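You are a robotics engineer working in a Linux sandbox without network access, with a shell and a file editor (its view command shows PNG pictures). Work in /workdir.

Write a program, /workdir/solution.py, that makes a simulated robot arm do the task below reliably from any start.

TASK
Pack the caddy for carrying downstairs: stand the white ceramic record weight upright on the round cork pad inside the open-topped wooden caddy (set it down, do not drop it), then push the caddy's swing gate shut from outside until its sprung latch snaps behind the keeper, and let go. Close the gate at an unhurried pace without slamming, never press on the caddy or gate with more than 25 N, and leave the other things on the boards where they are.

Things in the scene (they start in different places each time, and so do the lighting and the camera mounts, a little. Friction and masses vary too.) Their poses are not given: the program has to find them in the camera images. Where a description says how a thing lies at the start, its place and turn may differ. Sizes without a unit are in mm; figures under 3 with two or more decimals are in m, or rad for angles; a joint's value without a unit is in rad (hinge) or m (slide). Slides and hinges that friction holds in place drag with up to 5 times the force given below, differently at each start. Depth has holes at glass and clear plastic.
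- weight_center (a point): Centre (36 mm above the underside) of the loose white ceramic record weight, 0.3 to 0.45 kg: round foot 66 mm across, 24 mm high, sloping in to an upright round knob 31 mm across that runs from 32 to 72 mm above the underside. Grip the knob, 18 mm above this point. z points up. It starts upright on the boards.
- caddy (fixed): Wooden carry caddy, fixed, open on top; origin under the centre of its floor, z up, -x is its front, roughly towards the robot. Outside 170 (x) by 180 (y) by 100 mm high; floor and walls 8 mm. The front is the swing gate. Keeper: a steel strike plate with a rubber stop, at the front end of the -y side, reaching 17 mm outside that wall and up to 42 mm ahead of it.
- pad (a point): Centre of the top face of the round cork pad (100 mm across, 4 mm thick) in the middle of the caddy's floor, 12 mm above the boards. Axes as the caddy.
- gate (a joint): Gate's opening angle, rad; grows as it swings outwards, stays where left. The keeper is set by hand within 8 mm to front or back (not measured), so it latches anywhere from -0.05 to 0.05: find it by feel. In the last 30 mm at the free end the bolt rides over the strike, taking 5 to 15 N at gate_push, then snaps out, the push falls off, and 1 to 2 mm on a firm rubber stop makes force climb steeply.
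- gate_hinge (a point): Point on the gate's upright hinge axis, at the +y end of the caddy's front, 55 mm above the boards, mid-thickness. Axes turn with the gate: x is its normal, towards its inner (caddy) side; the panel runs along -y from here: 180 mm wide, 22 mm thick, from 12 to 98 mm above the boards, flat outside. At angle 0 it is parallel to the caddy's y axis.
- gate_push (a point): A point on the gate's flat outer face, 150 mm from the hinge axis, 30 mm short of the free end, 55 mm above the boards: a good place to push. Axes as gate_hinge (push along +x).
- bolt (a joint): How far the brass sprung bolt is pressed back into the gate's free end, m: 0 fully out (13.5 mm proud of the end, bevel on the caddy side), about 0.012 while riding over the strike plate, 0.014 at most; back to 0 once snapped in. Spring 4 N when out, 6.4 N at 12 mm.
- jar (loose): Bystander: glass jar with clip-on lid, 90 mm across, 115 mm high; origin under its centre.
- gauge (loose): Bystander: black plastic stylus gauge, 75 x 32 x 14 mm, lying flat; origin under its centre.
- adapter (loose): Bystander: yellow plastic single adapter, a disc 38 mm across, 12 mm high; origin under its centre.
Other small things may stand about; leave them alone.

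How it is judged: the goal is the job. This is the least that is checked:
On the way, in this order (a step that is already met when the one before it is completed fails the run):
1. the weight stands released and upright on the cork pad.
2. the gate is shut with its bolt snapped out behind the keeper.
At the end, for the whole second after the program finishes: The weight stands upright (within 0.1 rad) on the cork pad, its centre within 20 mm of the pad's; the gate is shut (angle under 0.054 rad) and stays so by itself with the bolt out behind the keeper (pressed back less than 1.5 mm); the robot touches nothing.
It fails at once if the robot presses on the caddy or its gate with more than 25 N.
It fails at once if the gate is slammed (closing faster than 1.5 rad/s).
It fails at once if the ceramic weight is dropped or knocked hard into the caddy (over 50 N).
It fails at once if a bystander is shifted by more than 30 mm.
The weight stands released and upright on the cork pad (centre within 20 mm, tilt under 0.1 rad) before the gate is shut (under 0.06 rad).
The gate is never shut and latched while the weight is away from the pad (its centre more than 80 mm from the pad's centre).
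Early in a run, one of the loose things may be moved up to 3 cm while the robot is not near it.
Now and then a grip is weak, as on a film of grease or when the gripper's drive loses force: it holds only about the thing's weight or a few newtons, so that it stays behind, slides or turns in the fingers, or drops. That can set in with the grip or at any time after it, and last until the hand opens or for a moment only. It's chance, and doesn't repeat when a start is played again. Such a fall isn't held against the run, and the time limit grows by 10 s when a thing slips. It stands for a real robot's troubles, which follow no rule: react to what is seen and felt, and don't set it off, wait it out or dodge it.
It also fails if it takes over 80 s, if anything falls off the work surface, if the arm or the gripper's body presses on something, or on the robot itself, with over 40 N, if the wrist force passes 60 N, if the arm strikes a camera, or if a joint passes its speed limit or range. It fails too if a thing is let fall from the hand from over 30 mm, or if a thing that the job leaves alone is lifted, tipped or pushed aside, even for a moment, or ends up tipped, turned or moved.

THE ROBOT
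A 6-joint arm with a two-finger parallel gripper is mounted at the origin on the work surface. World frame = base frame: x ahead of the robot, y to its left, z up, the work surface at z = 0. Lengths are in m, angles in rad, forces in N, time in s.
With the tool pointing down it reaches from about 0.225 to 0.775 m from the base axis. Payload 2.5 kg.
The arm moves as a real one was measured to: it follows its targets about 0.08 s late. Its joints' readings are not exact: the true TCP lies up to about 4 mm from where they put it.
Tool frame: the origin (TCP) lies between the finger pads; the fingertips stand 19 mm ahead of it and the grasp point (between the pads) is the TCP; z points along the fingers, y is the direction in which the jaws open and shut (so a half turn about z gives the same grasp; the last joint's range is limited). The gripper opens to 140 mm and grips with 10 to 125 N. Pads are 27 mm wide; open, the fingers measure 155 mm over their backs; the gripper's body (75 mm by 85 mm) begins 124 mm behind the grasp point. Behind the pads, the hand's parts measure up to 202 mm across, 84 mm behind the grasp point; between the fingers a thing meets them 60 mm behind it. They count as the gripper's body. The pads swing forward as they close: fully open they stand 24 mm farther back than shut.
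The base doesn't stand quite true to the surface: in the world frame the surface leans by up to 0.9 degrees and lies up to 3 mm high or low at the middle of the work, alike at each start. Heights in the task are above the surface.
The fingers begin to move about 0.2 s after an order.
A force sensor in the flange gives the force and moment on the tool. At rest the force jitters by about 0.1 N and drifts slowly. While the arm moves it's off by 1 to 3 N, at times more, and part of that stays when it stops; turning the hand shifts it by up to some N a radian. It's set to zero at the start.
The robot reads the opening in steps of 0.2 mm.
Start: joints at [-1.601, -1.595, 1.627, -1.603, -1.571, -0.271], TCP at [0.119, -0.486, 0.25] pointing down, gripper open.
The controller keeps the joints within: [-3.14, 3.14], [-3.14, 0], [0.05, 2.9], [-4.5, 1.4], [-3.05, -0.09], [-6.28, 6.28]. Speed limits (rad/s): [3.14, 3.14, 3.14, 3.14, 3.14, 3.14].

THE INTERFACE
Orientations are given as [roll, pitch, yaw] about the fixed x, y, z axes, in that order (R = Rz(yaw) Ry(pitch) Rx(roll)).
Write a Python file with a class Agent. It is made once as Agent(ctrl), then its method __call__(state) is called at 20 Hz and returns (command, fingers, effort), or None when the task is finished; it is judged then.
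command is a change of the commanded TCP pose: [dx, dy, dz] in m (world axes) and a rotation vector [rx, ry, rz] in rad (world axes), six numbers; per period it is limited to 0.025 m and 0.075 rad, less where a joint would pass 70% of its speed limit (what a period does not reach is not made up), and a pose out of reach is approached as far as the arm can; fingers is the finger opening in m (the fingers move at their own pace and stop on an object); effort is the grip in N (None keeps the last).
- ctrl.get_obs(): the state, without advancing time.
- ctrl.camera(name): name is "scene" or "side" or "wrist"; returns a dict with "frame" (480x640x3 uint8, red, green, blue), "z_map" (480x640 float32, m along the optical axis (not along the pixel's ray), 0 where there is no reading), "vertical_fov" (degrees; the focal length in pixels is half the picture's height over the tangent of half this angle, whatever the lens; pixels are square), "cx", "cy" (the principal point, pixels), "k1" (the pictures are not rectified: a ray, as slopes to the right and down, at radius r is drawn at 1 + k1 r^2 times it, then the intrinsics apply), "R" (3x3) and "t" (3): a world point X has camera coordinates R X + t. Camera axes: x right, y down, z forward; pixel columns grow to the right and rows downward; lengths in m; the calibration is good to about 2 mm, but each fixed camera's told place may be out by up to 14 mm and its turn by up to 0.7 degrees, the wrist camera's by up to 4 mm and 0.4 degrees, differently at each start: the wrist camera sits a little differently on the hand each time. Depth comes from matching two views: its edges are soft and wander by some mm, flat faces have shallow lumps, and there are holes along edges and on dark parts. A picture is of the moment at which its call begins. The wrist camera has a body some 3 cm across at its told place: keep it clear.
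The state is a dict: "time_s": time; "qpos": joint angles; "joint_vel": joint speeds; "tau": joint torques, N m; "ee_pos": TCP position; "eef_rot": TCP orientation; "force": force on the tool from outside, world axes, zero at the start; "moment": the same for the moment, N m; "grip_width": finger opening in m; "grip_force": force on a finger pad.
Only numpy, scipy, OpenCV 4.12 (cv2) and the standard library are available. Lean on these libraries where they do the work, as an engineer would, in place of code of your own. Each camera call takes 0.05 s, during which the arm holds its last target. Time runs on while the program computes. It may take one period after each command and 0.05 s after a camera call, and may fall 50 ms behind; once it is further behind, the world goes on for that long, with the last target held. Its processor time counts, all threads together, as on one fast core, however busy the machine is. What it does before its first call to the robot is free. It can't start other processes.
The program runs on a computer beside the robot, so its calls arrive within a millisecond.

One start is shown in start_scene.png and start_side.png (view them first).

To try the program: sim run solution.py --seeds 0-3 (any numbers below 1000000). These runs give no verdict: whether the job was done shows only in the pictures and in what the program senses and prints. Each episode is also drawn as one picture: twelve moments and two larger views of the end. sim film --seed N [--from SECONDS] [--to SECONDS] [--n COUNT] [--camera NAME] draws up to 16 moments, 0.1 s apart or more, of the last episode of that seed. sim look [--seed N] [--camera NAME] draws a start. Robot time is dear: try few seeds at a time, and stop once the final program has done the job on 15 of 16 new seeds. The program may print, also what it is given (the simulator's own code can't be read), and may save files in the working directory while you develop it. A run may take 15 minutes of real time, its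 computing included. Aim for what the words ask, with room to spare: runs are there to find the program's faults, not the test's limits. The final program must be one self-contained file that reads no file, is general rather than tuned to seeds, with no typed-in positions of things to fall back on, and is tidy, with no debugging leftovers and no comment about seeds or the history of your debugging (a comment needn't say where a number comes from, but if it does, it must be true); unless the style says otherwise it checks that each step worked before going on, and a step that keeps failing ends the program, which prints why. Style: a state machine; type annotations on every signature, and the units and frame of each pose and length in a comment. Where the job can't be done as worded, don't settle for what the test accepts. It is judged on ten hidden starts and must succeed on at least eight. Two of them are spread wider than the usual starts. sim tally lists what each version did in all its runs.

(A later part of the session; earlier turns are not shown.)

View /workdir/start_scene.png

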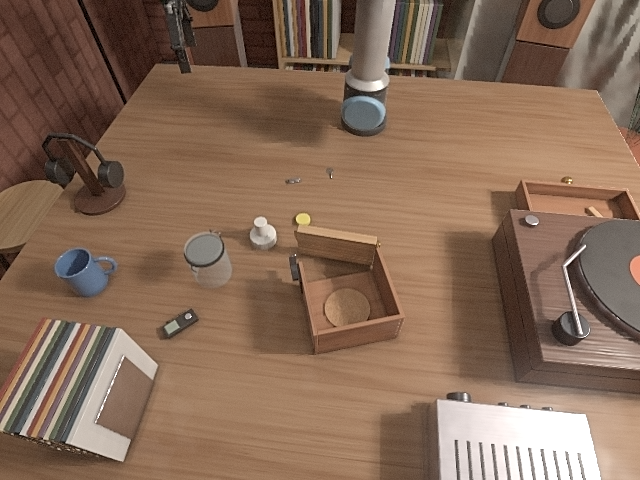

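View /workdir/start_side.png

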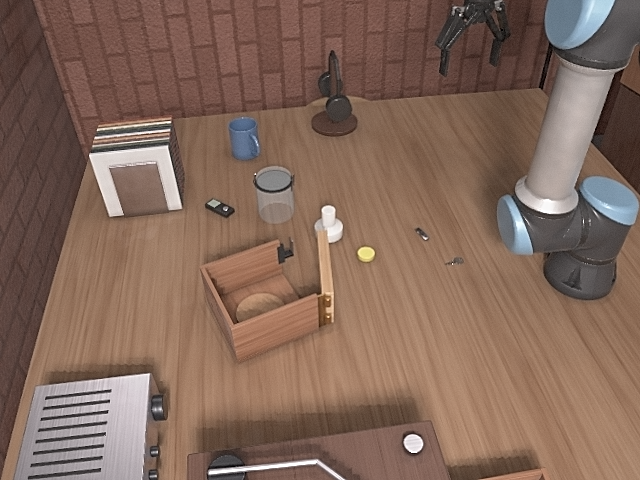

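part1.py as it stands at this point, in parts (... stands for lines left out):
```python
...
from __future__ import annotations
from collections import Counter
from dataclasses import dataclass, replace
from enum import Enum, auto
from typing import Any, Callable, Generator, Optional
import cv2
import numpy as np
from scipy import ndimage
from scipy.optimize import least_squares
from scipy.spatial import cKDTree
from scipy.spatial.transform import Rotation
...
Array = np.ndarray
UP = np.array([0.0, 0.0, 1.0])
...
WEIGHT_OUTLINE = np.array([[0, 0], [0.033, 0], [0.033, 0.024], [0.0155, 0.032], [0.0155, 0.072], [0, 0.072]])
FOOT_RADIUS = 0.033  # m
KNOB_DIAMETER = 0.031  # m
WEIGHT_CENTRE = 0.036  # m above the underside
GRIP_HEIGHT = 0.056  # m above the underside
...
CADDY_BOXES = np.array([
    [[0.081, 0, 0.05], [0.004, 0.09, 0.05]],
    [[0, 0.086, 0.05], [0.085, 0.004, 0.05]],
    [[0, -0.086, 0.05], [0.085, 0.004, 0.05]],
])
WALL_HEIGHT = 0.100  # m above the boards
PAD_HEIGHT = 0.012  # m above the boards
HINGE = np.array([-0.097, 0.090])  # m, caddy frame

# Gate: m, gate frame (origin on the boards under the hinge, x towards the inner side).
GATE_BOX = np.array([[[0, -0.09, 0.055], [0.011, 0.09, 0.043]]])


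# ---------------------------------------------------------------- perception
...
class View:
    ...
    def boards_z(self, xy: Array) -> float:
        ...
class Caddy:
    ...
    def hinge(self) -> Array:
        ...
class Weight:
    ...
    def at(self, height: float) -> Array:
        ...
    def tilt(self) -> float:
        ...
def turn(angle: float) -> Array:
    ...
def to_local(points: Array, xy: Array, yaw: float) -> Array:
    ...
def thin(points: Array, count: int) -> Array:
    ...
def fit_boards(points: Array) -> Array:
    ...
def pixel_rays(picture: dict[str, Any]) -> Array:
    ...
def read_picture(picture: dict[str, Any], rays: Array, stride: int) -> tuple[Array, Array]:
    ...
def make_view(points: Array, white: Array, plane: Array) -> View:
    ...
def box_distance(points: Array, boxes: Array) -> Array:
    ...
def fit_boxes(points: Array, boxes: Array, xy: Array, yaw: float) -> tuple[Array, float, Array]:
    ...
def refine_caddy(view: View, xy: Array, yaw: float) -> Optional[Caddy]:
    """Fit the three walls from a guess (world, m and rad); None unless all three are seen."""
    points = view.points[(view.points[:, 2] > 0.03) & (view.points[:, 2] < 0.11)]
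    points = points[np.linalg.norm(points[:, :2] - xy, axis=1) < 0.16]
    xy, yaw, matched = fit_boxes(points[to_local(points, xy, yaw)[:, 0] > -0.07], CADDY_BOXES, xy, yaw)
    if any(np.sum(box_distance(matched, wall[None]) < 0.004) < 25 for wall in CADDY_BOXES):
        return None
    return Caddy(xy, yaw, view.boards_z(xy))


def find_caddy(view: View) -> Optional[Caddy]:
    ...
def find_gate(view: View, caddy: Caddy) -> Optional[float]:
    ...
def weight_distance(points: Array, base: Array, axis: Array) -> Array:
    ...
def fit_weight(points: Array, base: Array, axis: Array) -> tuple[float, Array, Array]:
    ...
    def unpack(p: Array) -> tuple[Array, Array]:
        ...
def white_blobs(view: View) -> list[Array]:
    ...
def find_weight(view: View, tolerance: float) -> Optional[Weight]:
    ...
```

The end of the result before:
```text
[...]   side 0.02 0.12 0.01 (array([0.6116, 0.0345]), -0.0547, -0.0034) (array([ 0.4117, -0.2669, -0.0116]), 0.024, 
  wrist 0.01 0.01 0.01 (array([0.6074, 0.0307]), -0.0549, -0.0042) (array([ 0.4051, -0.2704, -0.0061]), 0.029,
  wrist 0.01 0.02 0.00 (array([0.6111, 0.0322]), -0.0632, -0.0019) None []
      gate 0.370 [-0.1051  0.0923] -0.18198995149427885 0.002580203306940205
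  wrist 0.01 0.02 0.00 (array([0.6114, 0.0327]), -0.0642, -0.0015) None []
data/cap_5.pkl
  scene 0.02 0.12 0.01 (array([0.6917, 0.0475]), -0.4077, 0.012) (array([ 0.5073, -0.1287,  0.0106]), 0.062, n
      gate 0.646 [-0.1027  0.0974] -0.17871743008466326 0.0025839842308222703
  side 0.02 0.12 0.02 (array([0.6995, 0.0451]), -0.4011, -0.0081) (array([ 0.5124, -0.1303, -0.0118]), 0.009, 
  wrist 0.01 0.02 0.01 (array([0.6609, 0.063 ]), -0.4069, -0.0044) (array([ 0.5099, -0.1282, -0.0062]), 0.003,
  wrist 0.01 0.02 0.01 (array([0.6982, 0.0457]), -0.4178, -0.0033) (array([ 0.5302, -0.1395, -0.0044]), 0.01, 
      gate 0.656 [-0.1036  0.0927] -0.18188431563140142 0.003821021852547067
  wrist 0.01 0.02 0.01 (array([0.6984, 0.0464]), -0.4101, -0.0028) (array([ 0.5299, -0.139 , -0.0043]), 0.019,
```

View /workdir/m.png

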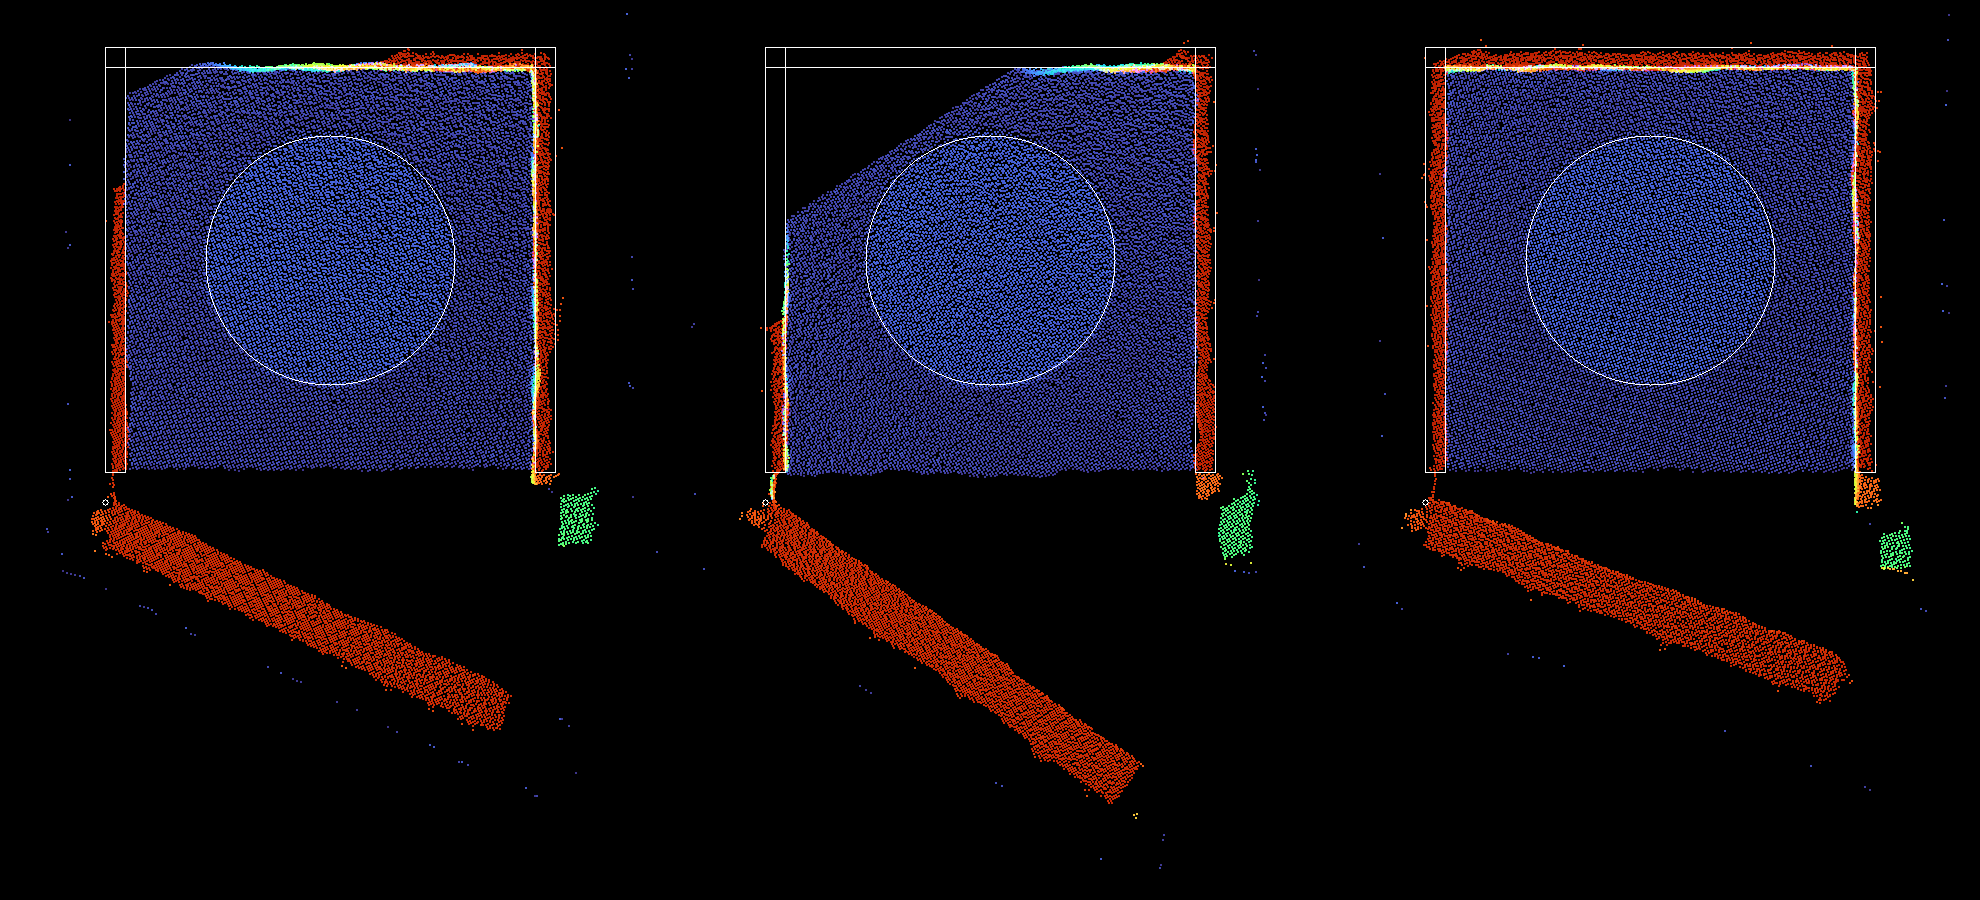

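```bash
cd /workdir; python3 - <<'E'
s=open('part1.py').read()
s=s.replace("[-0.097, 0.090]","[-0.104, 0.090]")
s=s.replace("""    if any(np.sum(box_distance(matched, wall[None]) < 0.004) < 25 for wall in CADDY_BOXES):
        return None
""","""    x, y, _ = matched.T
    if min(np.sum((x > 0.07) & (np.abs(y) < 0.06)), *(np.sum((x < 0.06) & (side * y > 0.07)) for side in (-1, 1))) < 20:
        return None
""")
open('part1.py','w').write(s)
E
cat > part2.py <<'E'


# ---------------------------------------------------------------- clearance

def pointing_down(yaw: float, lean: float = 0.0) -> Rotation:
    """Tool down with its x axis at world `yaw`, the fingertips leaning `lean` towards that side (rad)."""
    return Rotation.from_euler("xyz", [np.pi, -lean, yaw])


def hand_outline(opening: float) -> Array:
    """Points on the fingers, body and camera at a finger opening (m); m, tool frame."""
    half = opening / 2
    profile = np.array([[half + 0.008, 0.019], [half + 0.008, -0.045], [half + 0.032, -0.062],
                        [0.065, -0.14], [0.043, -0.2]])  # (y, z) down the back of one finger
    back = np.vstack([np.linspace(a, b, 6) for a, b in zip(profile, profile[1:])])
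    fingers = [[x, side * y, z] for y, z in back for side in (-1, 1) for x in (-0.016, 0.016)]
    body = [[x, y, z] for x in (-0.038, 0.038) for y in (-0.04, 0, 0.04) for z in (-0.124, -0.16, -0.2)]
    return np.array(fingers + body + [[0.085, y, -0.19] for y in (-0.015, 0.03)])


class Obstacles:
    """Whatever stands on the boards, taken as solid from its top down. Board coordinates, m."""

    def __init__(self, points: Array) -> None:
        cell = 0.005  # m
        cells = np.round(points / cell).astype(int)
        _, first, counts = np.unique(cells @ [2 ** 24, 2 ** 12, 1], return_index=True, return_counts=True)
        self.tops = cells[first[counts >= 2]] * cell
        columns = np.vstack([self.tops] + [self.tops[self.tops[:, 2] > z] * [1, 1, 0] + [0, 0, z]
                                           for z in np.arange(0.0, 0.15, 0.01)] + [[[0.0, 0.0, 0.0]]])
        self.tree = cKDTree(columns, balanced_tree=False)

    def clearance(self, points: Array, enough: float) -> float:
        """Smallest distance from the points to an obstacle, capped at `enough` (m)."""
        return float(min(self.tree.query(points, distance_upper_bound=enough)[0].min(), enough))

    def highest_along(self, start: Array, end: Array, radius: float) -> float:
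        """Height (m) of the tallest thing within `radius` m of the line between two world xy."""
        line = cKDTree(np.linspace(start, end, 60))
        return float(self.tops[line.query(self.tops[:, :2])[0] < radius, 2].max(initial=0.0))


# ---------------------------------------------------------------- task

PERIOD = 0.05  # s
TRAVEL_HEIGHT = 0.24  # m, TCP above the boards
WIDE_OPEN = 0.14  # m
GRASP_OPENING = 0.062  # m
GRIP_FORCE = 50.0  # N
PUSH_RADIUS = 0.150  # m from the hinge
PUSH_HEIGHT = 0.058  # m above the boards
PUSH_LEAN = 0.17  # rad: only the fingertips meet the gate
PUSH_TIP = np.array([0.0135, 0.0, 0.019])  # m, tool frame: leading edge of the shut fingertips
LATCH_ZONE = 0.26  # rad: the bolt is clear of the keeper above this gate angle
MAX_ATTEMPTS = 4

Command = tuple[Array, float, Optional[float]]  # pose change (m, rad; world axes), finger opening (m), grip (N)
Motion = Generator[Command, None, bool]


class State(Enum):
    SURVEY = auto()
    INSPECT_CADDY = auto()
    FIND_WEIGHT = auto()
    GRASP = auto()
    CARRY = auto()
    SET_DOWN = auto()
    SWING_GATE = auto()
    LATCH = auto()
    CHECK_GATE = auto()
    DONE = auto()
    FAILED = auto()


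Step = Generator[Command, None, State]


class Agent:
    """State machine: each state is a generator of commands that returns the next state."""

    def __init__(self, ctrl: Any) -> None:
        self.ctrl = ctrl
        self.obs: dict[str, Any] = {}
        self.position = np.zeros(3)  # m, world: commanded TCP
        self.rotation = Rotation.identity()  # world: commanded tool orientation
        self.opening = WIDE_OPEN  # m, commanded
        self.rays: dict[str, Array] = {}
        self.shifts: dict[str, Array] = {}  # m, world xy: brings a fixed camera into line with the wrist camera
        self.sightings: dict[str, Caddy] = {}  # the caddy as each fixed camera sees it
        self.caddy: Caddy
        self.weight: Weight
        self.obstacles: Obstacles
        self.gate_angle = 0.0  # rad
        self.failures: Counter[State] = Counter()
        self.state = State.SURVEY
        self.commands = self.run()

    def __call__(self, state: dict[str, Any]) -> Optional[Command]:
        self.obs = state
        return next(self.commands, None)

    def run(self) -> Generator[Command, None, None]:
        self.position = np.array(self.obs["ee_pos"])
        self.rotation = Rotation.from_euler("xyz", self.obs["eef_rot"])
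        steps: dict[State, Callable[[], Step]] = {
            State.SURVEY: self.survey, State.INSPECT_CADDY: self.inspect_caddy,
            State.FIND_WEIGHT: self.find_weight, State.GRASP: self.grasp, State.CARRY: self.carry,
            State.SET_DOWN: self.set_down, State.SWING_GATE: self.swing_gate, State.LATCH: self.latch,
            State.CHECK_GATE: self.check_gate}
        while self.state in steps:
            self.state = yield from steps[self.state]()
        if self.state is State.DONE:
            print("Done: the weight stands on the pad and the gate is latched.")

    def retry(self, reason: str, resume: State) -> State:
        """Count a failure of the current state; go on at `resume` unless it keeps failing."""
        self.failures[self.state] += 1
        if self.failures[self.state] >= MAX_ATTEMPTS:
            print(f"Giving up in {self.state.name}: {reason}.")
            return State.FAILED
        print(f"{self.state.name} at {self.obs['time_s']:.1f} s: {reason}; trying again.")
        return resume

    # ------------------------------------------------------------ motion

    def command(self, position: Array, rotation: Rotation) -> Command:
        """One period's step to a TCP position (m) and orientation, world."""
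        change = np.concatenate([position - self.position, (rotation * self.rotation.inv()).as_rotvec()])
        self.position, self.rotation = np.array(position), rotation
        return change, self.opening, GRIP_FORCE

    def hold(self, seconds: float) -> Generator[Command, None, Array]:
        """Stand still; gives the force (N, world) over the last periods."""
        forces = []
        for _ in range(round(seconds / PERIOD)):
            yield self.command(self.position, self.rotation)
            forces.append(self.obs["force"])
        return np.mean(forces[-3:], axis=0)

    def follow(self, path: Callable[[float], tuple[Array, Rotation]], seconds: float,
               abort: Optional[Callable[[], bool]] = None) -> Motion:
        """Ease along path(0..1) -> world TCP pose; False if `abort` stopped it."""
        count = int(np.ceil(max(seconds, 0.25) / PERIOD))
        for u in np.arange(1, count + 1) / count:
            if abort is not None and abort():
                return False
            yield self.command(*path(u * u * (3 - 2 * u)))
        return True

    def move(self, position: Array, rotation: Optional[Rotation] = None, speed: float = 0.25,
             abort: Optional[Callable[[], bool]] = None) -> Motion:
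        """Straight line to a world TCP position (m) at a mean `speed` (m/s); False if `abort` stopped it."""
        start, start_rotation = self.position, self.rotation
        swing = np.zeros(3) if rotation is None else (rotation * start_rotation.inv()).as_rotvec()
        distance = np.linalg.norm(position - start)
        seconds = max(distance / speed, np.sqrt(6 * distance / 1.5), np.linalg.norm(swing) / 0.8)
        return (yield from self.follow(
            lambda u: (start + u * (position - start), Rotation.from_rotvec(u * swing) * start_rotation),
            seconds, abort))

    def rise(self, z: float) -> Motion:
        """Straight up to at least world `z`, m."""
        if self.position[2] < z - 0.002:
            yield from self.move(np.array([*self.position[:2], z]))
        return True

    def settle(self) -> Motion:
        """Wait for the arm to stop, and take on its pose if it could not reach the commanded one."""
        yield from self.hold(0.25)
        reached = Rotation.from_euler("xyz", self.obs["eef_rot"])
        if (np.linalg.norm(self.obs["ee_pos"] - self.position) < 0.003
                and (reached * self.rotation.inv()).magnitude() < 0.01):
            return True
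        yield from self.hold(0.25)
        self.position = np.array(self.obs["ee_pos"])
        self.rotation = Rotation.from_euler("xyz", self.obs["eef_rot"])
        return False

    def set_fingers(self, opening: float) -> Motion:
        """Order a finger opening (m) and wait until the fingers have stopped."""
        self.opening = opening
        widths = [self.obs["grip_width"]]
        for _ in range(50):
            if abs(widths[-1] - opening) < 0.002 or (len(widths) > 9 and np.ptp(widths[-4:]) < 0.0003):
                break
            yield from self.hold(PERIOD)
            widths.append(self.obs["grip_width"])
        return abs(widths[-1] - opening) < 0.004

    def bump(self, limit: float) -> Callable[[], bool]:
        """Test for the force having changed by `limit` N from its present value."""
        start = np.array(self.obs["force"])
        return lambda: bool(np.linalg.norm(self.obs["force"] - start) > limit)

    def hand_empty(self) -> bool:
        return bool(self.obs["grip_width"] < KNOB_DIAMETER - 0.006)

    # ------------------------------------------------------------ sensing

    def look(self, name: str) -> View:
        """Picture of the work area from one camera, without the hand."""
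        picture = self.ctrl.camera(name)
        if name not in self.rays:
            self.rays[name] = pixel_rays(picture)
        points, white = read_picture(picture, self.rays[name], 2 if name == "wrist" else 1)
        points[:, :2] += self.shifts.get(name, 0.0)
        radius = np.hypot(points[:, 0], points[:, 1])
        x, y, z = ((points - self.position) @ self.rotation.as_matrix()).T
        hand = (np.abs(x) < 0.045) & (np.abs(y) < 0.11) & (z < 0.024)
        hand &= (z < -0.04) | ((np.abs(x) < 0.02) & (np.abs(y) > self.obs["grip_width"] / 2 - 0.004))
        keep = (points[:, 0] > 0.1) & (radius > 0.2) & (radius < 0.95) & ~hand
        return make_view(points[keep], white[keep], fit_boards(points[keep]))

    def spot_weight(self) -> Optional[Weight]:
        """Rough pose of the weight from the fixed cameras."""
        for name in ("scene", "side"):
            weight = find_weight(self.look(name), 0.0024)
            if weight is not None:
                return weight
        return None

    def held_weight(self) -> Optional[Weight]:
        """Pose of the weight between the fingers, from the wrist camera."""
        view = self.look("wrist")
        lift = view.boards_z(self.position) * UP
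        points = view.points[view.white] + lift
        base = self.position - GRIP_HEIGHT * UP
        points = thin(points[weight_distance(points, base, UP) < 0.03], 300)
        if self.hand_empty() or len(points) < 60:
            return None
        misfit, base, axis = fit_weight(points, base, UP)
        return Weight(base, axis, lift[2]) if misfit < 0.002 else None

    def map_obstacles(self, wrist: View) -> Obstacles:
        """Everything but the weight that stands below the hand, from all cameras."""
        points = np.vstack([wrist.points] + [self.look(name).points for name in self.shifts])
        points = points[(points[:, 2] > 0.016) & (points[:, 2] < 0.15)]
        points = points[np.linalg.norm(points[:, :2] - self.weight.base[:2], axis=1) < 0.6]
        centre = self.weight.at(WEIGHT_CENTRE)
        own = np.linalg.norm(points[:, :2] - centre[:2], axis=1) < FOOT_RADIUS + 0.015
        return Obstacles(points[~(own & (points[:, 2] < centre[2] - self.weight.boards_z + 0.05))])

    def on_pad(self, weight: Weight) -> bool:
        return bool(weight.tilt() < 0.07 and np.linalg.norm(weight.base[:2] - self.caddy.xy) < 0.013)

    def view_caddy(self, caddy: Caddy) -> Generator[Command, None, View]:
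        """Go to where the wrist camera sees the whole caddy and its gate, and look."""
        yield from self.rise(caddy.z + 0.16)
        self.opening = WIDE_OPEN
        xy = caddy.xy + turn(caddy.yaw) @ [-0.075, 0.0]
        yield from self.move(np.array([*xy, caddy.z + TRAVEL_HEIGHT]), pointing_down(caddy.yaw))
        yield from self.set_fingers(WIDE_OPEN)
        yield from self.settle()
        return self.look("wrist")

    # ------------------------------------------------------------ states

    def survey(self) -> Step:
        """Find the caddy roughly with the fixed cameras."""
        found = {name: find_caddy(self.look(name)) for name in ("scene", "side")}
        self.sightings = {name: caddy for name, caddy in found.items() if caddy is not None}
        yield from self.hold(PERIOD)
        return State.INSPECT_CADDY if self.sightings else self.retry("no caddy in sight", State.SURVEY)

    def inspect_caddy(self) -> Step:
        """Measure the caddy with the wrist camera, and line the fixed cameras up on it."""
        sightings = list(self.sightings.values())
        rough = sightings[self.failures[self.state] % len(sightings)]
        view = yield from self.view_caddy(rough)
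        caddy = refine_caddy(view, rough.xy, rough.yaw) or find_caddy(view)
        if caddy is None:
            return self.retry("the wrist camera does not find the caddy's walls", State.INSPECT_CADDY)
        self.caddy = caddy
        shifts = {name: caddy.xy - seen.xy for name, seen in self.sightings.items()}
        self.shifts = {name: shift for name, shift in shifts.items() if np.linalg.norm(shift) < 0.05}
        return State.FIND_WEIGHT

    def find_weight(self) -> Step:
        """Hover over the weight and measure it."""
        rough = self.spot_weight()
        if rough is None:
            yield from self.view_caddy(self.caddy)
            return self.retry("no weight in sight", State.FIND_WEIGHT)
        self.opening = 0.1
        yield from self.move(np.array([*rough.base[:2], self.caddy.z + 0.2]), pointing_down(self.caddy.yaw))
        yield from self.settle()
        view = self.look("wrist")
        weight = find_weight(view, 0.0014)
        if weight is None:
            return self.retry("the wrist camera does not find the weight", State.FIND_WEIGHT)
        self.weight = weight
        self.obstacles = self.map_obstacles(view)
        return State.GRASP

    def grasp(self) -> Step:
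        """Grip the knob from above, lift a little and check that the weight came along."""
        grip = self.weight.at(GRIP_HEIGHT)
        outline = hand_outline(GRASP_OPENING)
        yaws = self.caddy.yaw + np.linspace(-np.pi / 2, np.pi / 2, 25)
        room = np.array([self.obstacles.clearance(
            pointing_down(yaw).apply(outline) + grip - self.weight.boards_z * UP, 0.035) for yaw in yaws])
        yaw = yaws[np.argmax(room - 0.003 * np.abs(yaws - self.caddy.yaw))]
        self.opening = GRASP_OPENING
        yield from self.move(np.array([*grip[:2], self.position[2]]), pointing_down(yaw))
        yield from self.move(grip + 0.06 * UP)
        yield from self.settle()
        weight = find_weight(self.look("wrist"), 0.0014)
        if weight is None or np.linalg.norm(weight.base - self.weight.base) > 0.015:
            yield from self.rise(self.caddy.z + 0.2)
            return self.retry("the weight is not where it was", State.FIND_WEIGHT)
        self.weight = weight
        grip = np.array([*weight.at(GRIP_HEIGHT)[:2], weight.base[2] + GRIP_HEIGHT])
        if not (yield from self.move(grip, speed=0.07, abort=self.bump(10.0))):
            yield from self.rise(self.caddy.z + 0.2)
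            return self.retry("the fingers met something on the way down", State.FIND_WEIGHT)
        yield from self.set_fingers(0.0)
        yield from self.move(grip + 0.012 * UP, speed=0.04)
        yield from self.settle()
        held = self.held_weight()
        if held is None or held.base[2] - weight.base[2] < 0.008 or held.tilt() > 0.08:
            yield from self.move(grip, speed=0.02, abort=self.bump(10.0))
            yield from self.set_fingers(GRASP_OPENING)
            yield from self.rise(self.caddy.z + 0.2)
            return self.retry("the weight did not come up with the hand", State.FIND_WEIGHT)
        self.weight = held
        return State.CARRY

    def carry(self) -> Step:
        """Take the weight over the walls to just above the pad."""
        offset = self.position - self.weight.base
        height = self.obstacles.highest_along(self.weight.base[:2], self.caddy.xy, FOOT_RADIUS + 0.025) + 0.025
        z = self.caddy.z + height
        for xy, z in ((self.weight.base[:2], z), (self.caddy.xy, z), (self.caddy.xy, self.caddy.z + PAD_HEIGHT + 0.035)):
            if not (yield from self.move(np.array([*xy, z]) + offset, speed=0.2, abort=self.hand_empty)):
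                yield from self.view_caddy(self.caddy)
                return self.retry("the weight slipped out of the hand", State.FIND_WEIGHT)
        return State.SET_DOWN

    def set_down(self) -> Step:
        """Lower the weight until the pad takes its load, and let go."""
        yield from self.settle()
        held = self.held_weight()
        gap = held.base[2] - held.boards_z - PAD_HEIGHT
        print('gap',gap,held)
        yield from self.move(self.position - max(gap - 0.004, 0) * UP, speed=0.05)
        tare = yield from self.hold(0.3)
        for _ in range(60):
            if self.obs["force"][2] - tare[2] > 3.0:
                break
            yield self.command(self.position - 0.005 * PERIOD * UP, self.rotation)
        yield from self.set_fingers(GRASP_OPENING)
        view = yield from self.view_caddy(self.caddy)
        weight = find_weight(view, 0.0014)
        print(weight, weight and weight.base[:2]-self.caddy.xy)
        if weight is None or not self.on_pad(weight):
            return self.retry("the weight does not stand on the pad", State.FIND_WEIGHT)
        self.gate_angle = find_gate(view, self.caddy)
        return State.SWING_GATE

    def push_pose(self, angle: float, yaw: float) -> tuple[Array, Rotation]:
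        """World TCP pose (m) with the fingertips at the gate's outer face at gate `angle`, hand at `yaw` (rad)."""
        xy = self.caddy.hinge() + turn(self.caddy.yaw - angle) @ [-GATE_BOX[0, 1, 0], -PUSH_RADIUS]
        rotation = pointing_down(yaw, PUSH_LEAN)
        return np.array([*xy, self.caddy.z + PUSH_HEIGHT]) - rotation.apply(PUSH_TIP), rotation

    def swing_gate(self) -> Step:
        """Come down outside the gate with shut fingers and swing it to where the latch begins."""
        start = max(self.gate_angle, LATCH_ZONE) + 0.13
        position, rotation = self.push_pose(start, self.caddy.yaw - start)
        self.opening = 0.0
        yield from self.move(np.array([*position[:2], self.caddy.z + 0.16]), rotation)
        yield from self.set_fingers(0.0)
        yield from self.move(position, speed=0.1, abort=self.bump(10.0))

        def arc(u: float) -> tuple[Array, Rotation]:
            angle = start + u * (LATCH_ZONE - start)
            return self.push_pose(angle, self.caddy.yaw - angle + u * LATCH_ZONE)

        yield from self.follow(arc, (start - LATCH_ZONE) / 0.2, self.bump(14.0))
        return State.LATCH

    def latch(self) -> Step:
        angle = LATCH_ZONE + 0.015
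        yield from self.move(*self.push_pose(angle, self.caddy.yaw))
        tare = yield from self.hold(0.4)
        while angle > -0.1:
            normal = turn(self.caddy.yaw - angle)[:, 0]
            push = (tare - self.obs["force"])[:2] @ normal
            self.trace.append((round(angle,4),round(push,1)))
            if push > 17: break
            angle -= 0.006 * PERIOD / PUSH_RADIUS
            yield self.command(*self.push_pose(angle, self.caddy.yaw))
        yield from self.move(*self.push_pose(angle + 0.12, self.caddy.yaw), speed=0.05)
        return State.CHECK_GATE

    def check_gate(self) -> Step:
        view = yield from self.view_caddy(self.caddy)
        print(find_gate(view, self.caddy))
        return State.DONE
E
cat > dev.py <<'E'


import pickle, os
np.set_printoptions(precision=4,suppress=True)
_A=Agent
class Agent(_A):
    def __init__(s,ctrl):
        s.log=[];s.pics=[];s.trace=[];s.last=None
        class C:
            def camera(_,n):
                c=ctrl.camera(n); s.pics.append((n,c,s.obs,s.state.name)); return c
            def get_obs(_): return ctrl.get_obs()
        super().__init__(C())
    def __call__(s,st):
        try: r=super().__call__(st)
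        except Exception:
            import traceback; print(traceback.format_exc()); r=None
        s.log.append((s.state.name,st,s.position.copy()))
        if s.state!=s.last: print('%.1f'%st['time_s'],s.state.name,end=' | '); s.last=s.state
        if r is None:
            tag='%04d_%04d'%(s.caddy.xy[0]*1e4,abs(s.caddy.xy[1])*1e4) if hasattr(s,'caddy') else 'none'
            print('tag',tag)
            pickle.dump((s.log,s.pics,s.trace),open(f'data/run_{tag}.pkl','wb'))
        return r
E
cat part1.py part2.py dev.py > try.py; sim run try.py --seeds 1-2
```

```text
seed 1: ran (32.02 s, 0.37 s of it while the program computed)
  peaks (forces smoothed over 0.04 s; joint_speed as a share of its limit): {'wrist_N': 22.21, 'joint_speed': 0.36}
  printed:
    0.0 SURVEY | 0.5 INSPECT_CADDY | 3.7 FIND_WEIGHT | 5.9 GRASP | 9.1 CARRY | 12.9 SET_DOWN | gap 0.034241996012492795 Weight(base=array([0.6537, 0.0923, 0.0485]), axis=array([0.0043, 0.0046, 1.    ]), boards_z=np.float64(0.002298627252660613))
    Weight(base=array([0.6533, 0.0903, 0.0133]), axis=array([ 0.0012, -0.0273,  0.9996]), boards_z=0.001591762403067043) [-0.001  -0.0018]
    17.0 SWING_GATE | 21.0 LATCH | 29.0 CHECK_GATE | 0.010454633506801592
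    Done: the weight stands on the pad and the gate is latched.
    30.7 DONE | tag 6543_0921
seed 2: ran (30.28 s, 0.38 s of it while the program computed)
  peaks (forces smoothed over 0.04 s; joint_speed as a share of its limit): {'wrist_N': 25.44, 'joint_speed': 0.37}
  printed:
    0.0 SURVEY | 0.5 INSPECT_CADDY | 3.6 FIND_WEIGHT | 5.0 GRASP | 8.3 CARRY | 10.9 SET_DOWN | gap 0.03499083228551579 Weight(base=array([0.6559, 0.0091, 0.0477]), axis=array([0.0037, 0.0046, 1.    ]), boards_z=np.float64(0.0007114395390839456))
    Weight(base=array([0.6568, 0.0069, 0.0121]), axis=array([0.0306, 0.0066, 0.9995]), boards_z=0.0005854225241027245) [ 0.0005 -0.0025]
    15.1 SWING_GATE | 18.5 LATCH | 27.3 CHECK_GATE | -0.015138940962815345
    Done: the weight stands on the pad and the gate is latched.
    28.9 DONE | tag 6562_0093
seed 1 drawn, picture: /workdir/pics/film_8_1.png
seed 2 drawn, picture: /workdir/pics/film_8_2.png
2 run
```

View /workdir/pics/film_8_2.png

```bash
cd /workdir; cat > tr.py <<'E'
import pickle,sys,numpy as np
np.set_printoptions(precision=1,suppress=True,linewidth=200)
log,pics,tr=pickle.load(open(sys.argv[1],'rb'))
a,b=float(sys.argv[2]),float(sys.argv[3])
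for n,s,p in log:
    if a<=s['time_s']<=b: print(n,'%.2f'%s['time_s'],s['ee_pos']*1000,'%.1f'%(p[2]*1000),s['force'],'%.1f %.1f'%(s['grip_width']*1000,s['grip_force']))
E
python3 - <<'E'
import pickle,glob
for f in glob.glob('data/run_*'):
    log,pics,tr=pickle.load(open(f,'rb')); print(f,' '.join('%.0f:%.1f'%(a*1000,b) for a,b in tr))
E
python3 tr.py data/run_6562_0093.pkl 7 13.6
```

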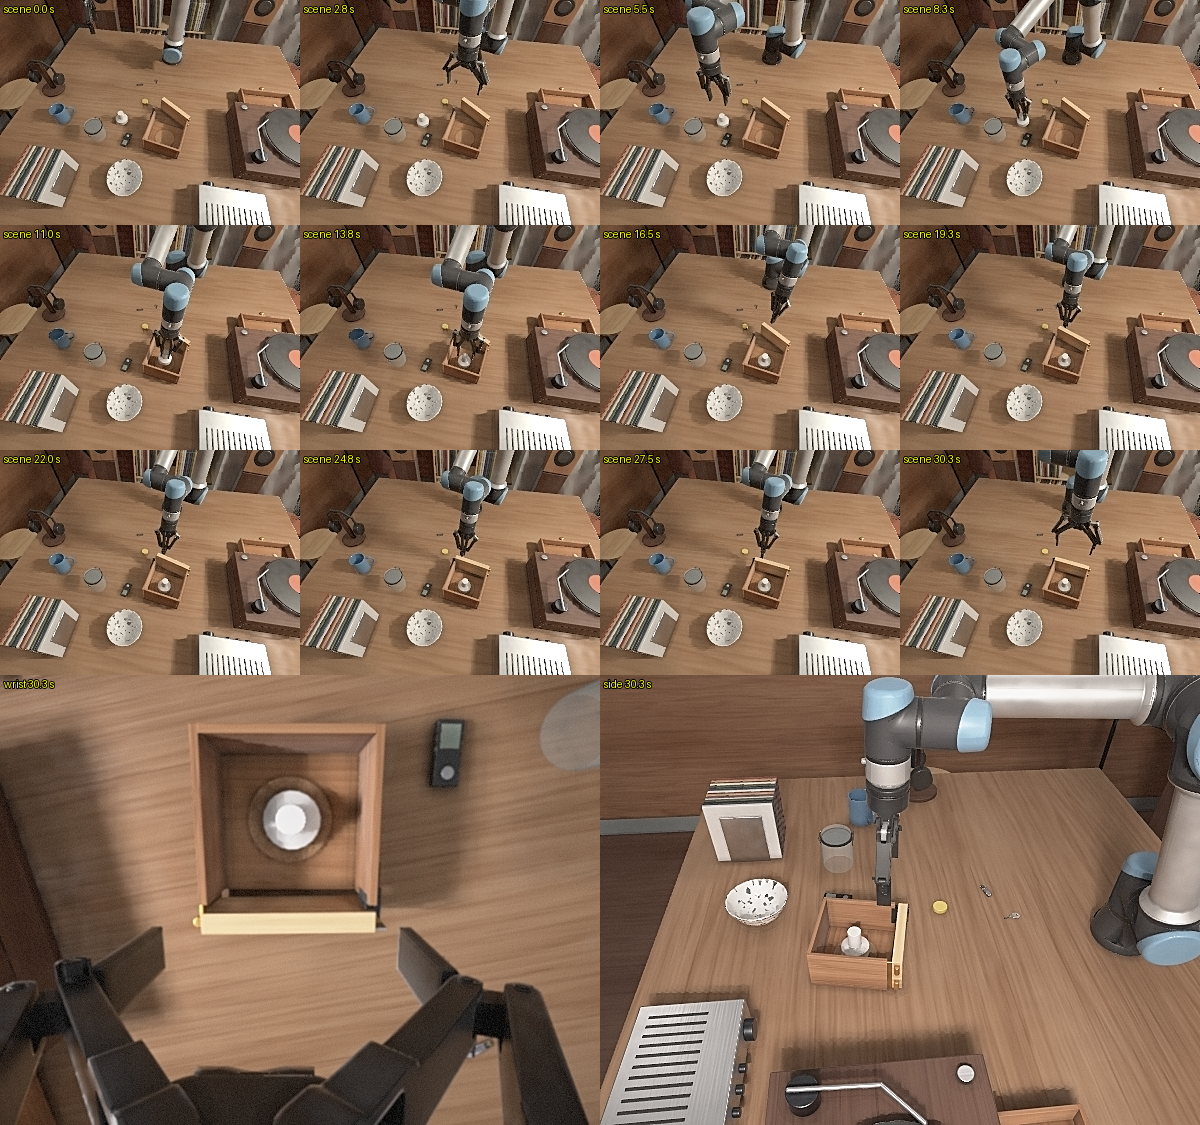

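```text
data/run_6543_0921.pkl 275:-0.0 273:0.2 271:0.0 269:-0.1 267:-0.5 265:0.1 263:0.3 261:0.4 259:0.5 257:0.4 255:0.7 253:0.6 251:0.8 249:0.4 247:0.7 245:0.9 243:1.0 241:1.0 239:1.1 237:0.9 235:0.9 233:1.0 231:1.1 229:0.8 227:0.7 225:0.6 223:0.5 221:0.7 219:0.7 217:0.8 215:0.9 213:0.8 211:0.4 209:0.6 207:0.9 205:0.9 203:0.7 201:0.7 199:0.5 197:1.1 195:0.7 193:0.9 191:0.8 189:0.5 187:0.7 185:0.8 183:0.8 181:0.2 179:0.6 177:0.7 175:0.7 173:1.1 171:1.0 169:1.1 167:1.1 165:0.8 163:1.1 161:1.3 159:0.8 157:1.1 155:0.9 153:0.8 151:0.8 149:0.6 147:1.0 145:1.0 143:0.9 141:0.7 139:0.6 137:0.7 135:0.6 133:0.6 131:0.5 129:0.5 127:0.4 125:0.8 123:1.1 121:1.6 119:3.2 117:5.1 115:5.4 113:5.3 111:5.3 109:5.4 107:5.8 105:5.7 103:5.7 101:5.6 99:5.9 97:5.8 95:6.2 93:6.5 91:6.2 89:6.3 87:6.1 85:6.5 83:6.9 81:6.8 79:6.6 77:6.8 75:6.8 73:7.1 71:7.2 69:7.4 67:7.5 65:7.4 63:7.6 61:7.9 59:7.7 57:7.8 55:7.8 53:8.0 51:7.9 49:8.2 47:8.1 45:8.4 43:8.3 41:8.7 39:8.7 37:9.0 35:8.6 33:8.9 31:8.9 29:9.2 27:9.1 25:9.2 23:3.8 21:3.0 19:3.0 17:2.6 15:2.5 13:2.6 11:0.6 9:0.6 7:0.4 5:2.0 3:4.9 1:7.7 -1:10.9 -3:14.2 -5:17.2
data/run_6562_0093.pkl 275:0.1 273:0.1 271:-0.2 269:0.1 267:-0.2 265:-0.5 263:-0.2 261:-0.0 259:-0.1 257:0.9 255:0.5 253:0.7 251:0.5 249:0.5 247:0.5 245:0.9 243:0.3 241:0.6 239:0.5 237:0.6 235:0.7 233:1.1 231:0.6 229:0.8 227:0.5 225:0.8 223:0.6 221:0.5 219:0.4 217:0.5 215:0.8 213:0.4 211:0.8 209:0.6 207:0.6 205:0.6 203:0.5 201:0.4 199:0.6 197:0.5 195:0.8 193:1.0 191:1.2 189:1.0 187:0.9 185:0.6 183:0.5 181:0.7 179:0.5 177:0.8 175:0.6 173:0.7 171:0.6 169:0.5 167:-0.0 165:0.1 163:0.0 161:-0.0 159:-0.0 157:-0.2 155:0.1 153:0.5 151:0.2 149:0.4 147:0.1 145:-0.3 143:0.3 141:0.2 139:0.3 137:0.1 135:0.5 133:0.6 131:0.7 129:0.9 127:1.0 125:0.4 123:0.4 121:0.6 119:0.5 117:0.6 115:0.9 113:0.5 111:0.5 109:1.0 107:0.7 105:0.8 103:0.7 101:0.8 99:0.6 97:1.9 95:3.9 93:5.4 91:5.3 89:5.7 87:5.5 85:5.4 83:5.8 81:6.0 79:5.9 77:5.7 75:5.7 73:5.5 71:5.4 69:5.8 67:5.9 65:6.0 63:6.0 61:6.2 59:6.2 57:6.0 55:6.3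 53:6.2 51:6.3 49:6.5 47:6.7 45:6.7 43:6.7 41:6.6 39:6.8 37:6.7 35:6.7 33:6.7 31:6.9 29:7.3 27:7.1 25:7.5 23:7.8 21:8.1 19:7.9 17:7.8 15:7.9 13:8.2 11:8.4 9:8.0 7:8.1 5:7.9 3:8.0 1:8.2 -1:8.1 -3:8.3 -5:2.6 -7:2.4 -9:2.2 -11:2.5 -13:2.8 -15:2.7 -17:0.0 -19:0.7 -21:0.8 -23:0.9 -25:2.8 -27:6.0 -29:9.2 -31:12.7 -33:16.1 -35:20.0
GRASP 7.03 [ 594.3 -223.3   66.8] 58.1 [-0.5  2.3  0.1] 62.1 0.0
GRASP 7.08 [ 594.4 -223.2   62.8] 55.8 [-0.6  2.  -0.2] 62.1 0.0
GRASP 7.13 [ 594.4 -223.1   59.4] 54.2 [0.4 2.1 0.1] 62.1 0.0
GRASP 7.18 [ 594.5 -223.    56.8] 53.7 [-0.6  2.   0.3] 62.1 0.0
GRASP 7.23 [ 594.5 -222.9   54.9] 53.7 [-0.8  1.7 -0.1] 62.1 0.0
GRASP 7.28 [ 594.5 -222.9   53.9] 53.7 [-1.   1.8  0.2] 62.1 0.0
GRASP 7.33 [ 594.5 -222.9   53.6] 53.7 [-0.7  2.1 -0.1] 62.1 0.0
GRASP 7.38 [ 594.5 -222.9   53.6] 53.7 [-0.5  2.1  0.2] 62.1 0.0
GRASP 7.43 [ 594.6 -222.9   53.7] 53.7 [-0.7  2.   0.4] 62.1 0.0
GRASP 7.48 [ 594.6 -222.9   53.7] 53.7 [-0.7  2.3  0. ] 52.0 0.0
GRASP 7.53 [ 594.6 -223.    53.7] 53.7 [-0.5  2.   0.3] 39.6 0.0
GRASP 7.58 [ 594.7 -223.2   53.9] 53.7 [-3.8  5.  12.4] 28.5 50.0
GRASP 7.63 [ 594.9 -223.1   54.1] 53.7 [0.2 1.5 3.5] 28.5 49.5
GRASP 7.68 [ 594.9 -223.1   54.1] 53.7 [0.1 1.3 3.5] 28.5 49.5
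GRASP 7.73 [ 594.9 -223.1   54.1] 54.4 [0.2 1.6 3.5] 28.5 49.5
GRASP 7.78 [ 594.8 -223.1   54.1] 56.1 [0.5 1.5 1.2] 28.5 49.4
GRASP 7.83 [ 594.6 -222.9   54.3] 58.4 [-0.3  1.5 -4.7] 28.5 49.0
GRASP 7.88 [ 594.2 -222.7   55.1] 61.0 [-0.7  1.4 -5.1] 28.5 49.0
GRASP 7.93 [ 594.2 -222.7   57. ] 63.3 [-0.6  1.4 -4.5] 28.5 49.0
GRASP 7.98 [ 594.3 -222.7   59.4] 65.0 [-0.2  1.8 -3.9] 28.5 49.0
GRASP 8.03 [ 594.3 -222.8   61.8] 65.7 [-0.1  2.2 -3.8] 28.5 49.0
GRASP 8.08 [ 594.4 -222.8   63.8] 65.7 [-0.4  2.6 -2.9] 28.5 49.0
GRASP 8.13 [ 594.4 -222.8   64.9] 65.7 [-0.3  2.1 -3.3] 28.5 49.0
GRASP 8.18 [ 594.4 -222.8   65.3] 65.7 [-0.3  1.6 -3.9] 28.5 49.0
GRASP 8.23 [ 594.4 -222.8   65.3] 65.7 [-0.4  2.1 -4. ] 28.5 49.0
GRASP 8.28 [ 594.4 -222.8   65.3] 65.7 [-0.3  2.1 -4.2] 28.5 49.0
CARRY 8.33 [ 594.3 -222.8   65.3] 67.4 [-0.5  1.9 -4.5] 28.5 49.0
CARRY 8.43 [ 594.3 -222.7   65.4] 72.2 [-0.3  1.9 -5. ] 28.5 49.0
CARRY 8.48 [ 594.1 -222.7   66.6] 79.5 [ 0.4  1.5 -6.1] 28.5 49.0
CARRY 8.53 [ 594.  -222.6   70.1] 88.9 [ 0.2  2.3 -6.3] 28.5 49.0
CARRY 8.58 [ 594.  -222.6   76.2] 99.8 [-0.1  1.5 -7.7] 28.5 49.0
CARRY 8.63 [ 594.1 -222.6   84.7] 111.8 [ 0.4  1.1 -6.2] 28.5 49.0
CARRY 8.68 [ 594.2 -222.7   94.9] 124.2 [ 0.3  2.3 -5.6] 28.5 49.0
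CARRY 8.73 [ 594.3 -222.7  106.4] 136.7 [ 1.5  1.5 -6.8] 28.5 49.0
CARRY 8.78 [ 594.4 -222.8  118.7] 148.6 [ 0.   1.3 -4.9] 28.5 49.0
CARRY 8.83 [ 594.5 -222.8  131.1] 159.6 [-0.8  1.2 -3.5] 28.5 49.0
CARRY 8.88 [ 594.5 -222.9  143.3] 169.0 [-0.4  2.  -4.3] 28.5 49.0
CARRY 8.93 [ 594.6 -222.9  154.6] 176.3 [-0.3  2.6 -4. ] 28.5 49.0
CARRY 8.98 [ 594.6 -223.   164.6] 181.1 [-0.5  1.6 -2.4] 28.5 49.0
CARRY 9.03 [ 594.7 -223.   172.7] 182.8 [-1.   2.1 -3.4] 28.5 49.1
CARRY 9.08 [ 594.7 -223.   178.5] 182.8 [ 0.1  2.  -2.5] 28.5 49.1
CARRY 9.13 [ 594.7 -222.9  181.6] 182.8 [-0.4  0.6 -3.2] 28.5 49.1
CARRY 9.18 [ 594.9 -222.1  182.5] 182.8 [-0.3  0.1 -4.3] 28.5 49.1
CARRY 9.23 [ 595.4 -219.6  182.5] 182.8 [-0.3  0.5 -4.8] 28.5 49.0
CARRY 9.28 [ 596.5 -215.4  182.4] 182.8 [-0.2 -0.4 -4.5] 28.5 49.0
CARRY 9.33 [ 598.  -209.5  182.3] 182.8 [ 0.1  0.4 -4.2] 28.5 49.0
CARRY 9.38 [ 600.1 -201.9  182.3] 182.8 [-1.3  0.6 -3.9] 28.5 49.0
CARRY 9.43 [ 602.5 -192.9  182.3] 182.8 [ 0.8  1.7 -3.2] 28.5 49.0
CARRY 9.48 [ 605.3 -182.7  182.3] 182.8 [-0.9  1.2 -4.7] 28.5 49.0
CARRY 9.53 [ 608.4 -171.4  182.3] 182.8 [-0.2  0.3 -4.5] 28.5 49.0
CARRY 9.58 [ 611.7 -159.3  182.3] 182.8 [ 0.7  0.9 -5.1] 28.5 49.0
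CARRY 9.63 [ 615.2 -146.5  182.3] 182.8 [-0.   0.1 -4.6] 28.5 49.0
CARRY 9.68 [ 618.8 -133.1  182.3] 182.8 [ 0.9  0.7 -4.9] 28.5 49.0
CARRY 9.73 [ 622.5 -119.4  182.3] 182.8 [ 0.2  0.4 -5. ] 28.5 49.0
CARRY 9.78 [ 626.3 -105.6  182.3] 182.8 [-1.   1.  -4.5] 28.5 49.0
CARRY 9.83 [630.  -91.8 182.3] 182.8 [ 0.7  1.9 -5. ] 28.5 49.0
CARRY 9.88 [633.7 -78.1 182.3] 182.8 [-0.2  2.  -5.2] 28.5 49.0
CARRY 9.93 [637.3 -64.9 182.3] 182.8 [-0.3  1.1 -4.5] 28.5 49.0
CARRY 9.98 [640.7 -52.1 182.3] 182.8 [-0.4  2.2 -3.7] 28.5 49.0
CARRY 10.03 [643.9 -40.2 182.3] 182.8 [-0.5  3.7 -3.3] 28.5 49.0
CARRY 10.08 [646.9 -29.1 182.3] 182.8 [-0.1  2.3 -4.3] 28.5 49.0
CARRY 10.13 [649.6 -19.1 182.3] 182.8 [ 0.3  1.7 -4.2] 28.5 49.0
CARRY 10.18 [651.9 -10.4 182.3] 182.8 [-0.7  1.9 -4.5] 28.5 49.0
CARRY 10.23 [653.9  -3.1 182.3] 182.8 [-0.6  2.  -4. ] 28.5 49.0
CARRY 10.28 [655.4   2.6 182.3] 182.8 [ 0.3  3.1 -4.4] 28.5 49.0
CARRY 10.33 [656.4   6.5 182.3] 181.2 [ 0.6  3.2 -4.5] 28.5 49.0
CARRY 10.38 [657.    8.4 182.1] 177.0 [-0.2  3.2 -3.3] 28.5 49.0
CARRY 10.43 [657.3   9.  181. ] 170.6 [-0.2  1.8 -2.2] 28.5 49.0
CARRY 10.48 [657.4   9.1 178. ] 162.6 [-0.7  1.8 -2.8] 28.5 49.0
CARRY 10.53 [657.5   9.  172.6] 153.4 [-0.1  2.1 -2.9] 28.5 49.0
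CARRY 10.58 [657.5   9.  165.3] 143.8 [ 0.6  1.6 -3.2] 28.5 49.0
CARRY 10.63 [657.4   9.  156.7] 134.1 [ 0.2  2.  -5. ] 28.5 49.0
CARRY 10.68 [657.3   9.  147.3] 125.0 [ 0.3  2.5 -4.6] 28.5 49.0
CARRY 10.73 [657.3   9.  137.6] 117.0 [-0.4  1.9 -4.7] 28.5 49.0
CARRY 10.78 [657.2   9.  128.3] 110.6 [-0.4  1.8 -4.7] 28.5 49.0
CARRY 10.83 [657.    9.  119.8] 106.3 [-0.7  0.7 -4.8] 28.5 49.0
CARRY 10.88 [656.9   9.  112.8] 104.8 [-0.9  1.2 -5.4] 28.5 49.0
SET_DOWN 10.93 [656.8   9.  107.7] 104.8 [-0.2  1.5 -6.1] 28.5 49.0
SET_DOWN 10.98 [656.8   9.  105. ] 104.8 [ 0.2  1.9 -5.5] 28.5 49.0
SET_DOWN 11.03 [656.9   9.  104.2] 104.8 [ 0.   1.2 -4.6] 28.5 49.0
SET_DOWN 11.08 [657.    9.  104.1] 104.8 [ 0.1  1.4 -3.8] 28.5 49.0
SET_DOWN 11.13 [657.1   9.  104.2] 104.8 [ 0.1  1.5 -3.9] 28.5 49.0
SET_DOWN 11.18 [657.1   9.  104.3] 104.3 [ 0.2  1.6 -3.9] 28.5 49.0
SET_DOWN 11.28 [657.1   9.  104.2] 102.8 [-0.2  1.9 -3.3] 28.5 49.0
SET_DOWN 11.33 [657.2   9.  103.9] 100.6 [-0.3  1.6 -3.6] 28.5 49.0
SET_DOWN 11.38 [657.2   9.  102.8] 97.8 [-0.2  1.  -3.5] 28.5 49.0
SET_DOWN 11.43 [657.2   9.  101. ] 94.6 [-0.1  2.3 -3.2] 28.5 49.0
SET_DOWN 11.48 [657.2   9.   98.4] 91.1 [-0.1  1.7 -3.6] 28.5 49.0
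SET_DOWN 11.53 [657.2   9.   95.4] 87.5 [ 0.1  1.8 -4.2] 28.5 49.0
SET_DOWN 11.58 [657.2   9.   92. ] 84.0 [ 0.3  2.  -5.1] 28.5 49.0
SET_DOWN 11.63 [657.2   9.   88.5] 80.8 [-0.3  2.4 -4.6] 28.5 49.0
SET_DOWN 11.68 [657.1   9.   85. ] 78.0 [-0.3  1.4 -4.5] 28.5 49.0
SET_DOWN 11.73 [657.1   9.   81.6] 75.8 [ 0.2  2.4 -4.2] 28.5 49.0
SET_DOWN 11.78 [657.1   9.   78.7] 74.3 [ 0.4  1.7 -3.6] 28.5 49.0
SET_DOWN 11.83 [657.    9.   76.3] 73.8 [ 0.3  1.5 -4. ] 28.5 49.0
SET_DOWN 11.88 [657.    9.   74.5] 73.8 [ 0.1  1.6 -4.6] 28.5 49.0
SET_DOWN 11.93 [657.    9.   73.5] 73.8 [ 0.1  2.  -4.1] 28.5 49.0
SET_DOWN 11.98 [657.    9.   73.2] 73.8 [-0.   1.9 -3.8] 28.5 49.0
SET_DOWN 12.03 [657.1   9.   73.2] 73.8 [ 0.3  1.7 -3.6] 28.5 49.0
SET_DOWN 12.08 [657.1   9.   73.3] 73.8 [ 0.1  1.8 -3.6] 28.5 49.0
SET_DOWN 12.13 [657.1   9.   73.3] 73.8 [ 0.1  1.9 -4. ] 28.5 49.0
SET_DOWN 12.18 [657.1   9.   73.3] 73.5 [ 0.2  1.9 -3.8] 28.5 49.0
SET_DOWN 12.23 [657.1   9.   73.3] 73.3 [ 0.4  1.7 -3.5] 28.5 49.0
SET_DOWN 12.28 [657.1   9.   73.2] 73.0 [ 0.2  1.7 -3.7] 28.5 49.0
SET_DOWN 12.33 [657.1   9.   72.9] 72.8 [ 0.4  1.8 -3.9] 28.5 49.0
SET_DOWN 12.38 [657.1   9.   72.7] 72.5 [ 0.1  1.7 -3.7] 28.5 49.0
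SET_DOWN 12.43 [657.1   9.   72.4] 72.3 [-0.   1.5 -3.6] 28.5 49.0
SET_DOWN 12.48 [657.1   9.   72.2] 72.0 [ 0.3  1.5 -4. ] 28.5 49.0
SET_DOWN 12.53 [657.1   9.   71.9] 71.8 [ 0.1  1.6 -4.1] 28.5 49.0
SET_DOWN 12.58 [657.1   9.   71.7] 71.5 [ 0.1  1.5 -4.1] 28.5 49.0
SET_DOWN 12.63 [657.1   9.   71.4] 71.3 [ 0.   1.2 -3.9] 28.5 49.0
SET_DOWN 12.68 [657.1   9.   71.2] 71.0 [-0.3  1.6 -3.6] 28.5 49.0
SET_DOWN 12.73 [657.1   9.   70.9] 70.8 [ 0.1  1.4 -3.9] 28.5 49.0
SET_DOWN 12.78 [657.1   9.   70.7] 70.5 [ 0.   1.8 -3.8] 28.5 49.0
SET_DOWN 12.83 [657.1   9.   70.4] 70.3 [-0.2  1.8 -3.5] 28.5 49.0
SET_DOWN 12.88 [657.1   9.   70.2] 70.0 [-0.2  1.8 -3.7] 28.5 49.0
SET_DOWN 12.93 [657.1   9.   69.9] 69.8 [-0.4  1.2 -3.8] 28.5 49.0
SET_DOWN 12.98 [657.1   9.   69.7] 69.5 [-0.2  1.4 -4.2] 28.5 49.0
SET_DOWN 13.03 [657.1   9.   69.4] 69.3 [ 0.   1.7 -4.2] 28.5 49.0
SET_DOWN 13.08 [657.1   9.   69.2] 69.0 [ 0.1  1.6 -4.3] 28.5 49.0
SET_DOWN 13.13 [657.1   9.   69. ] 69.0 [-1.4  1.9 -0.5] 28.5 49.3
SET_DOWN 13.18 [657.2   9.   68.9] 69.0 [-1.8  1.7  0.5] 28.5 49.4
SET_DOWN 13.23 [657.2   9.   69. ] 69.0 [-1.9  1.9  0.6] 28.5 49.4
SET_DOWN 13.28 [657.2   9.   69. ] 69.0 [-1.5  1.6  0.4] 28.5 49.4
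SET_DOWN 13.33 [657.2   9.   68.9] 69.0 [-1.9  1.7  0.6] 28.5 49.4
SET_DOWN 13.38 [657.3   9.   68.9] 69.0 [-0.4  1.2  0.3] 38.4 0.0
SET_DOWN 13.43 [657.4   8.9  69. ] 69.0 [-0.6  1.3  0.4] 50.8 0.0
SET_DOWN 13.48 [657.4   8.9  69. ] 70.6 [-0.6  1.2  0.5] 61.2 0.0
SET_DOWN 13.53 [657.3   8.9  69.2] 74.9 [-0.6  1.7 -0.5] 61.9 0.0
SET_DOWN 13.58 [657.2   9.   70.2] 81.4 [-0.6  1.1 -1.7] 62.1 0.0
```

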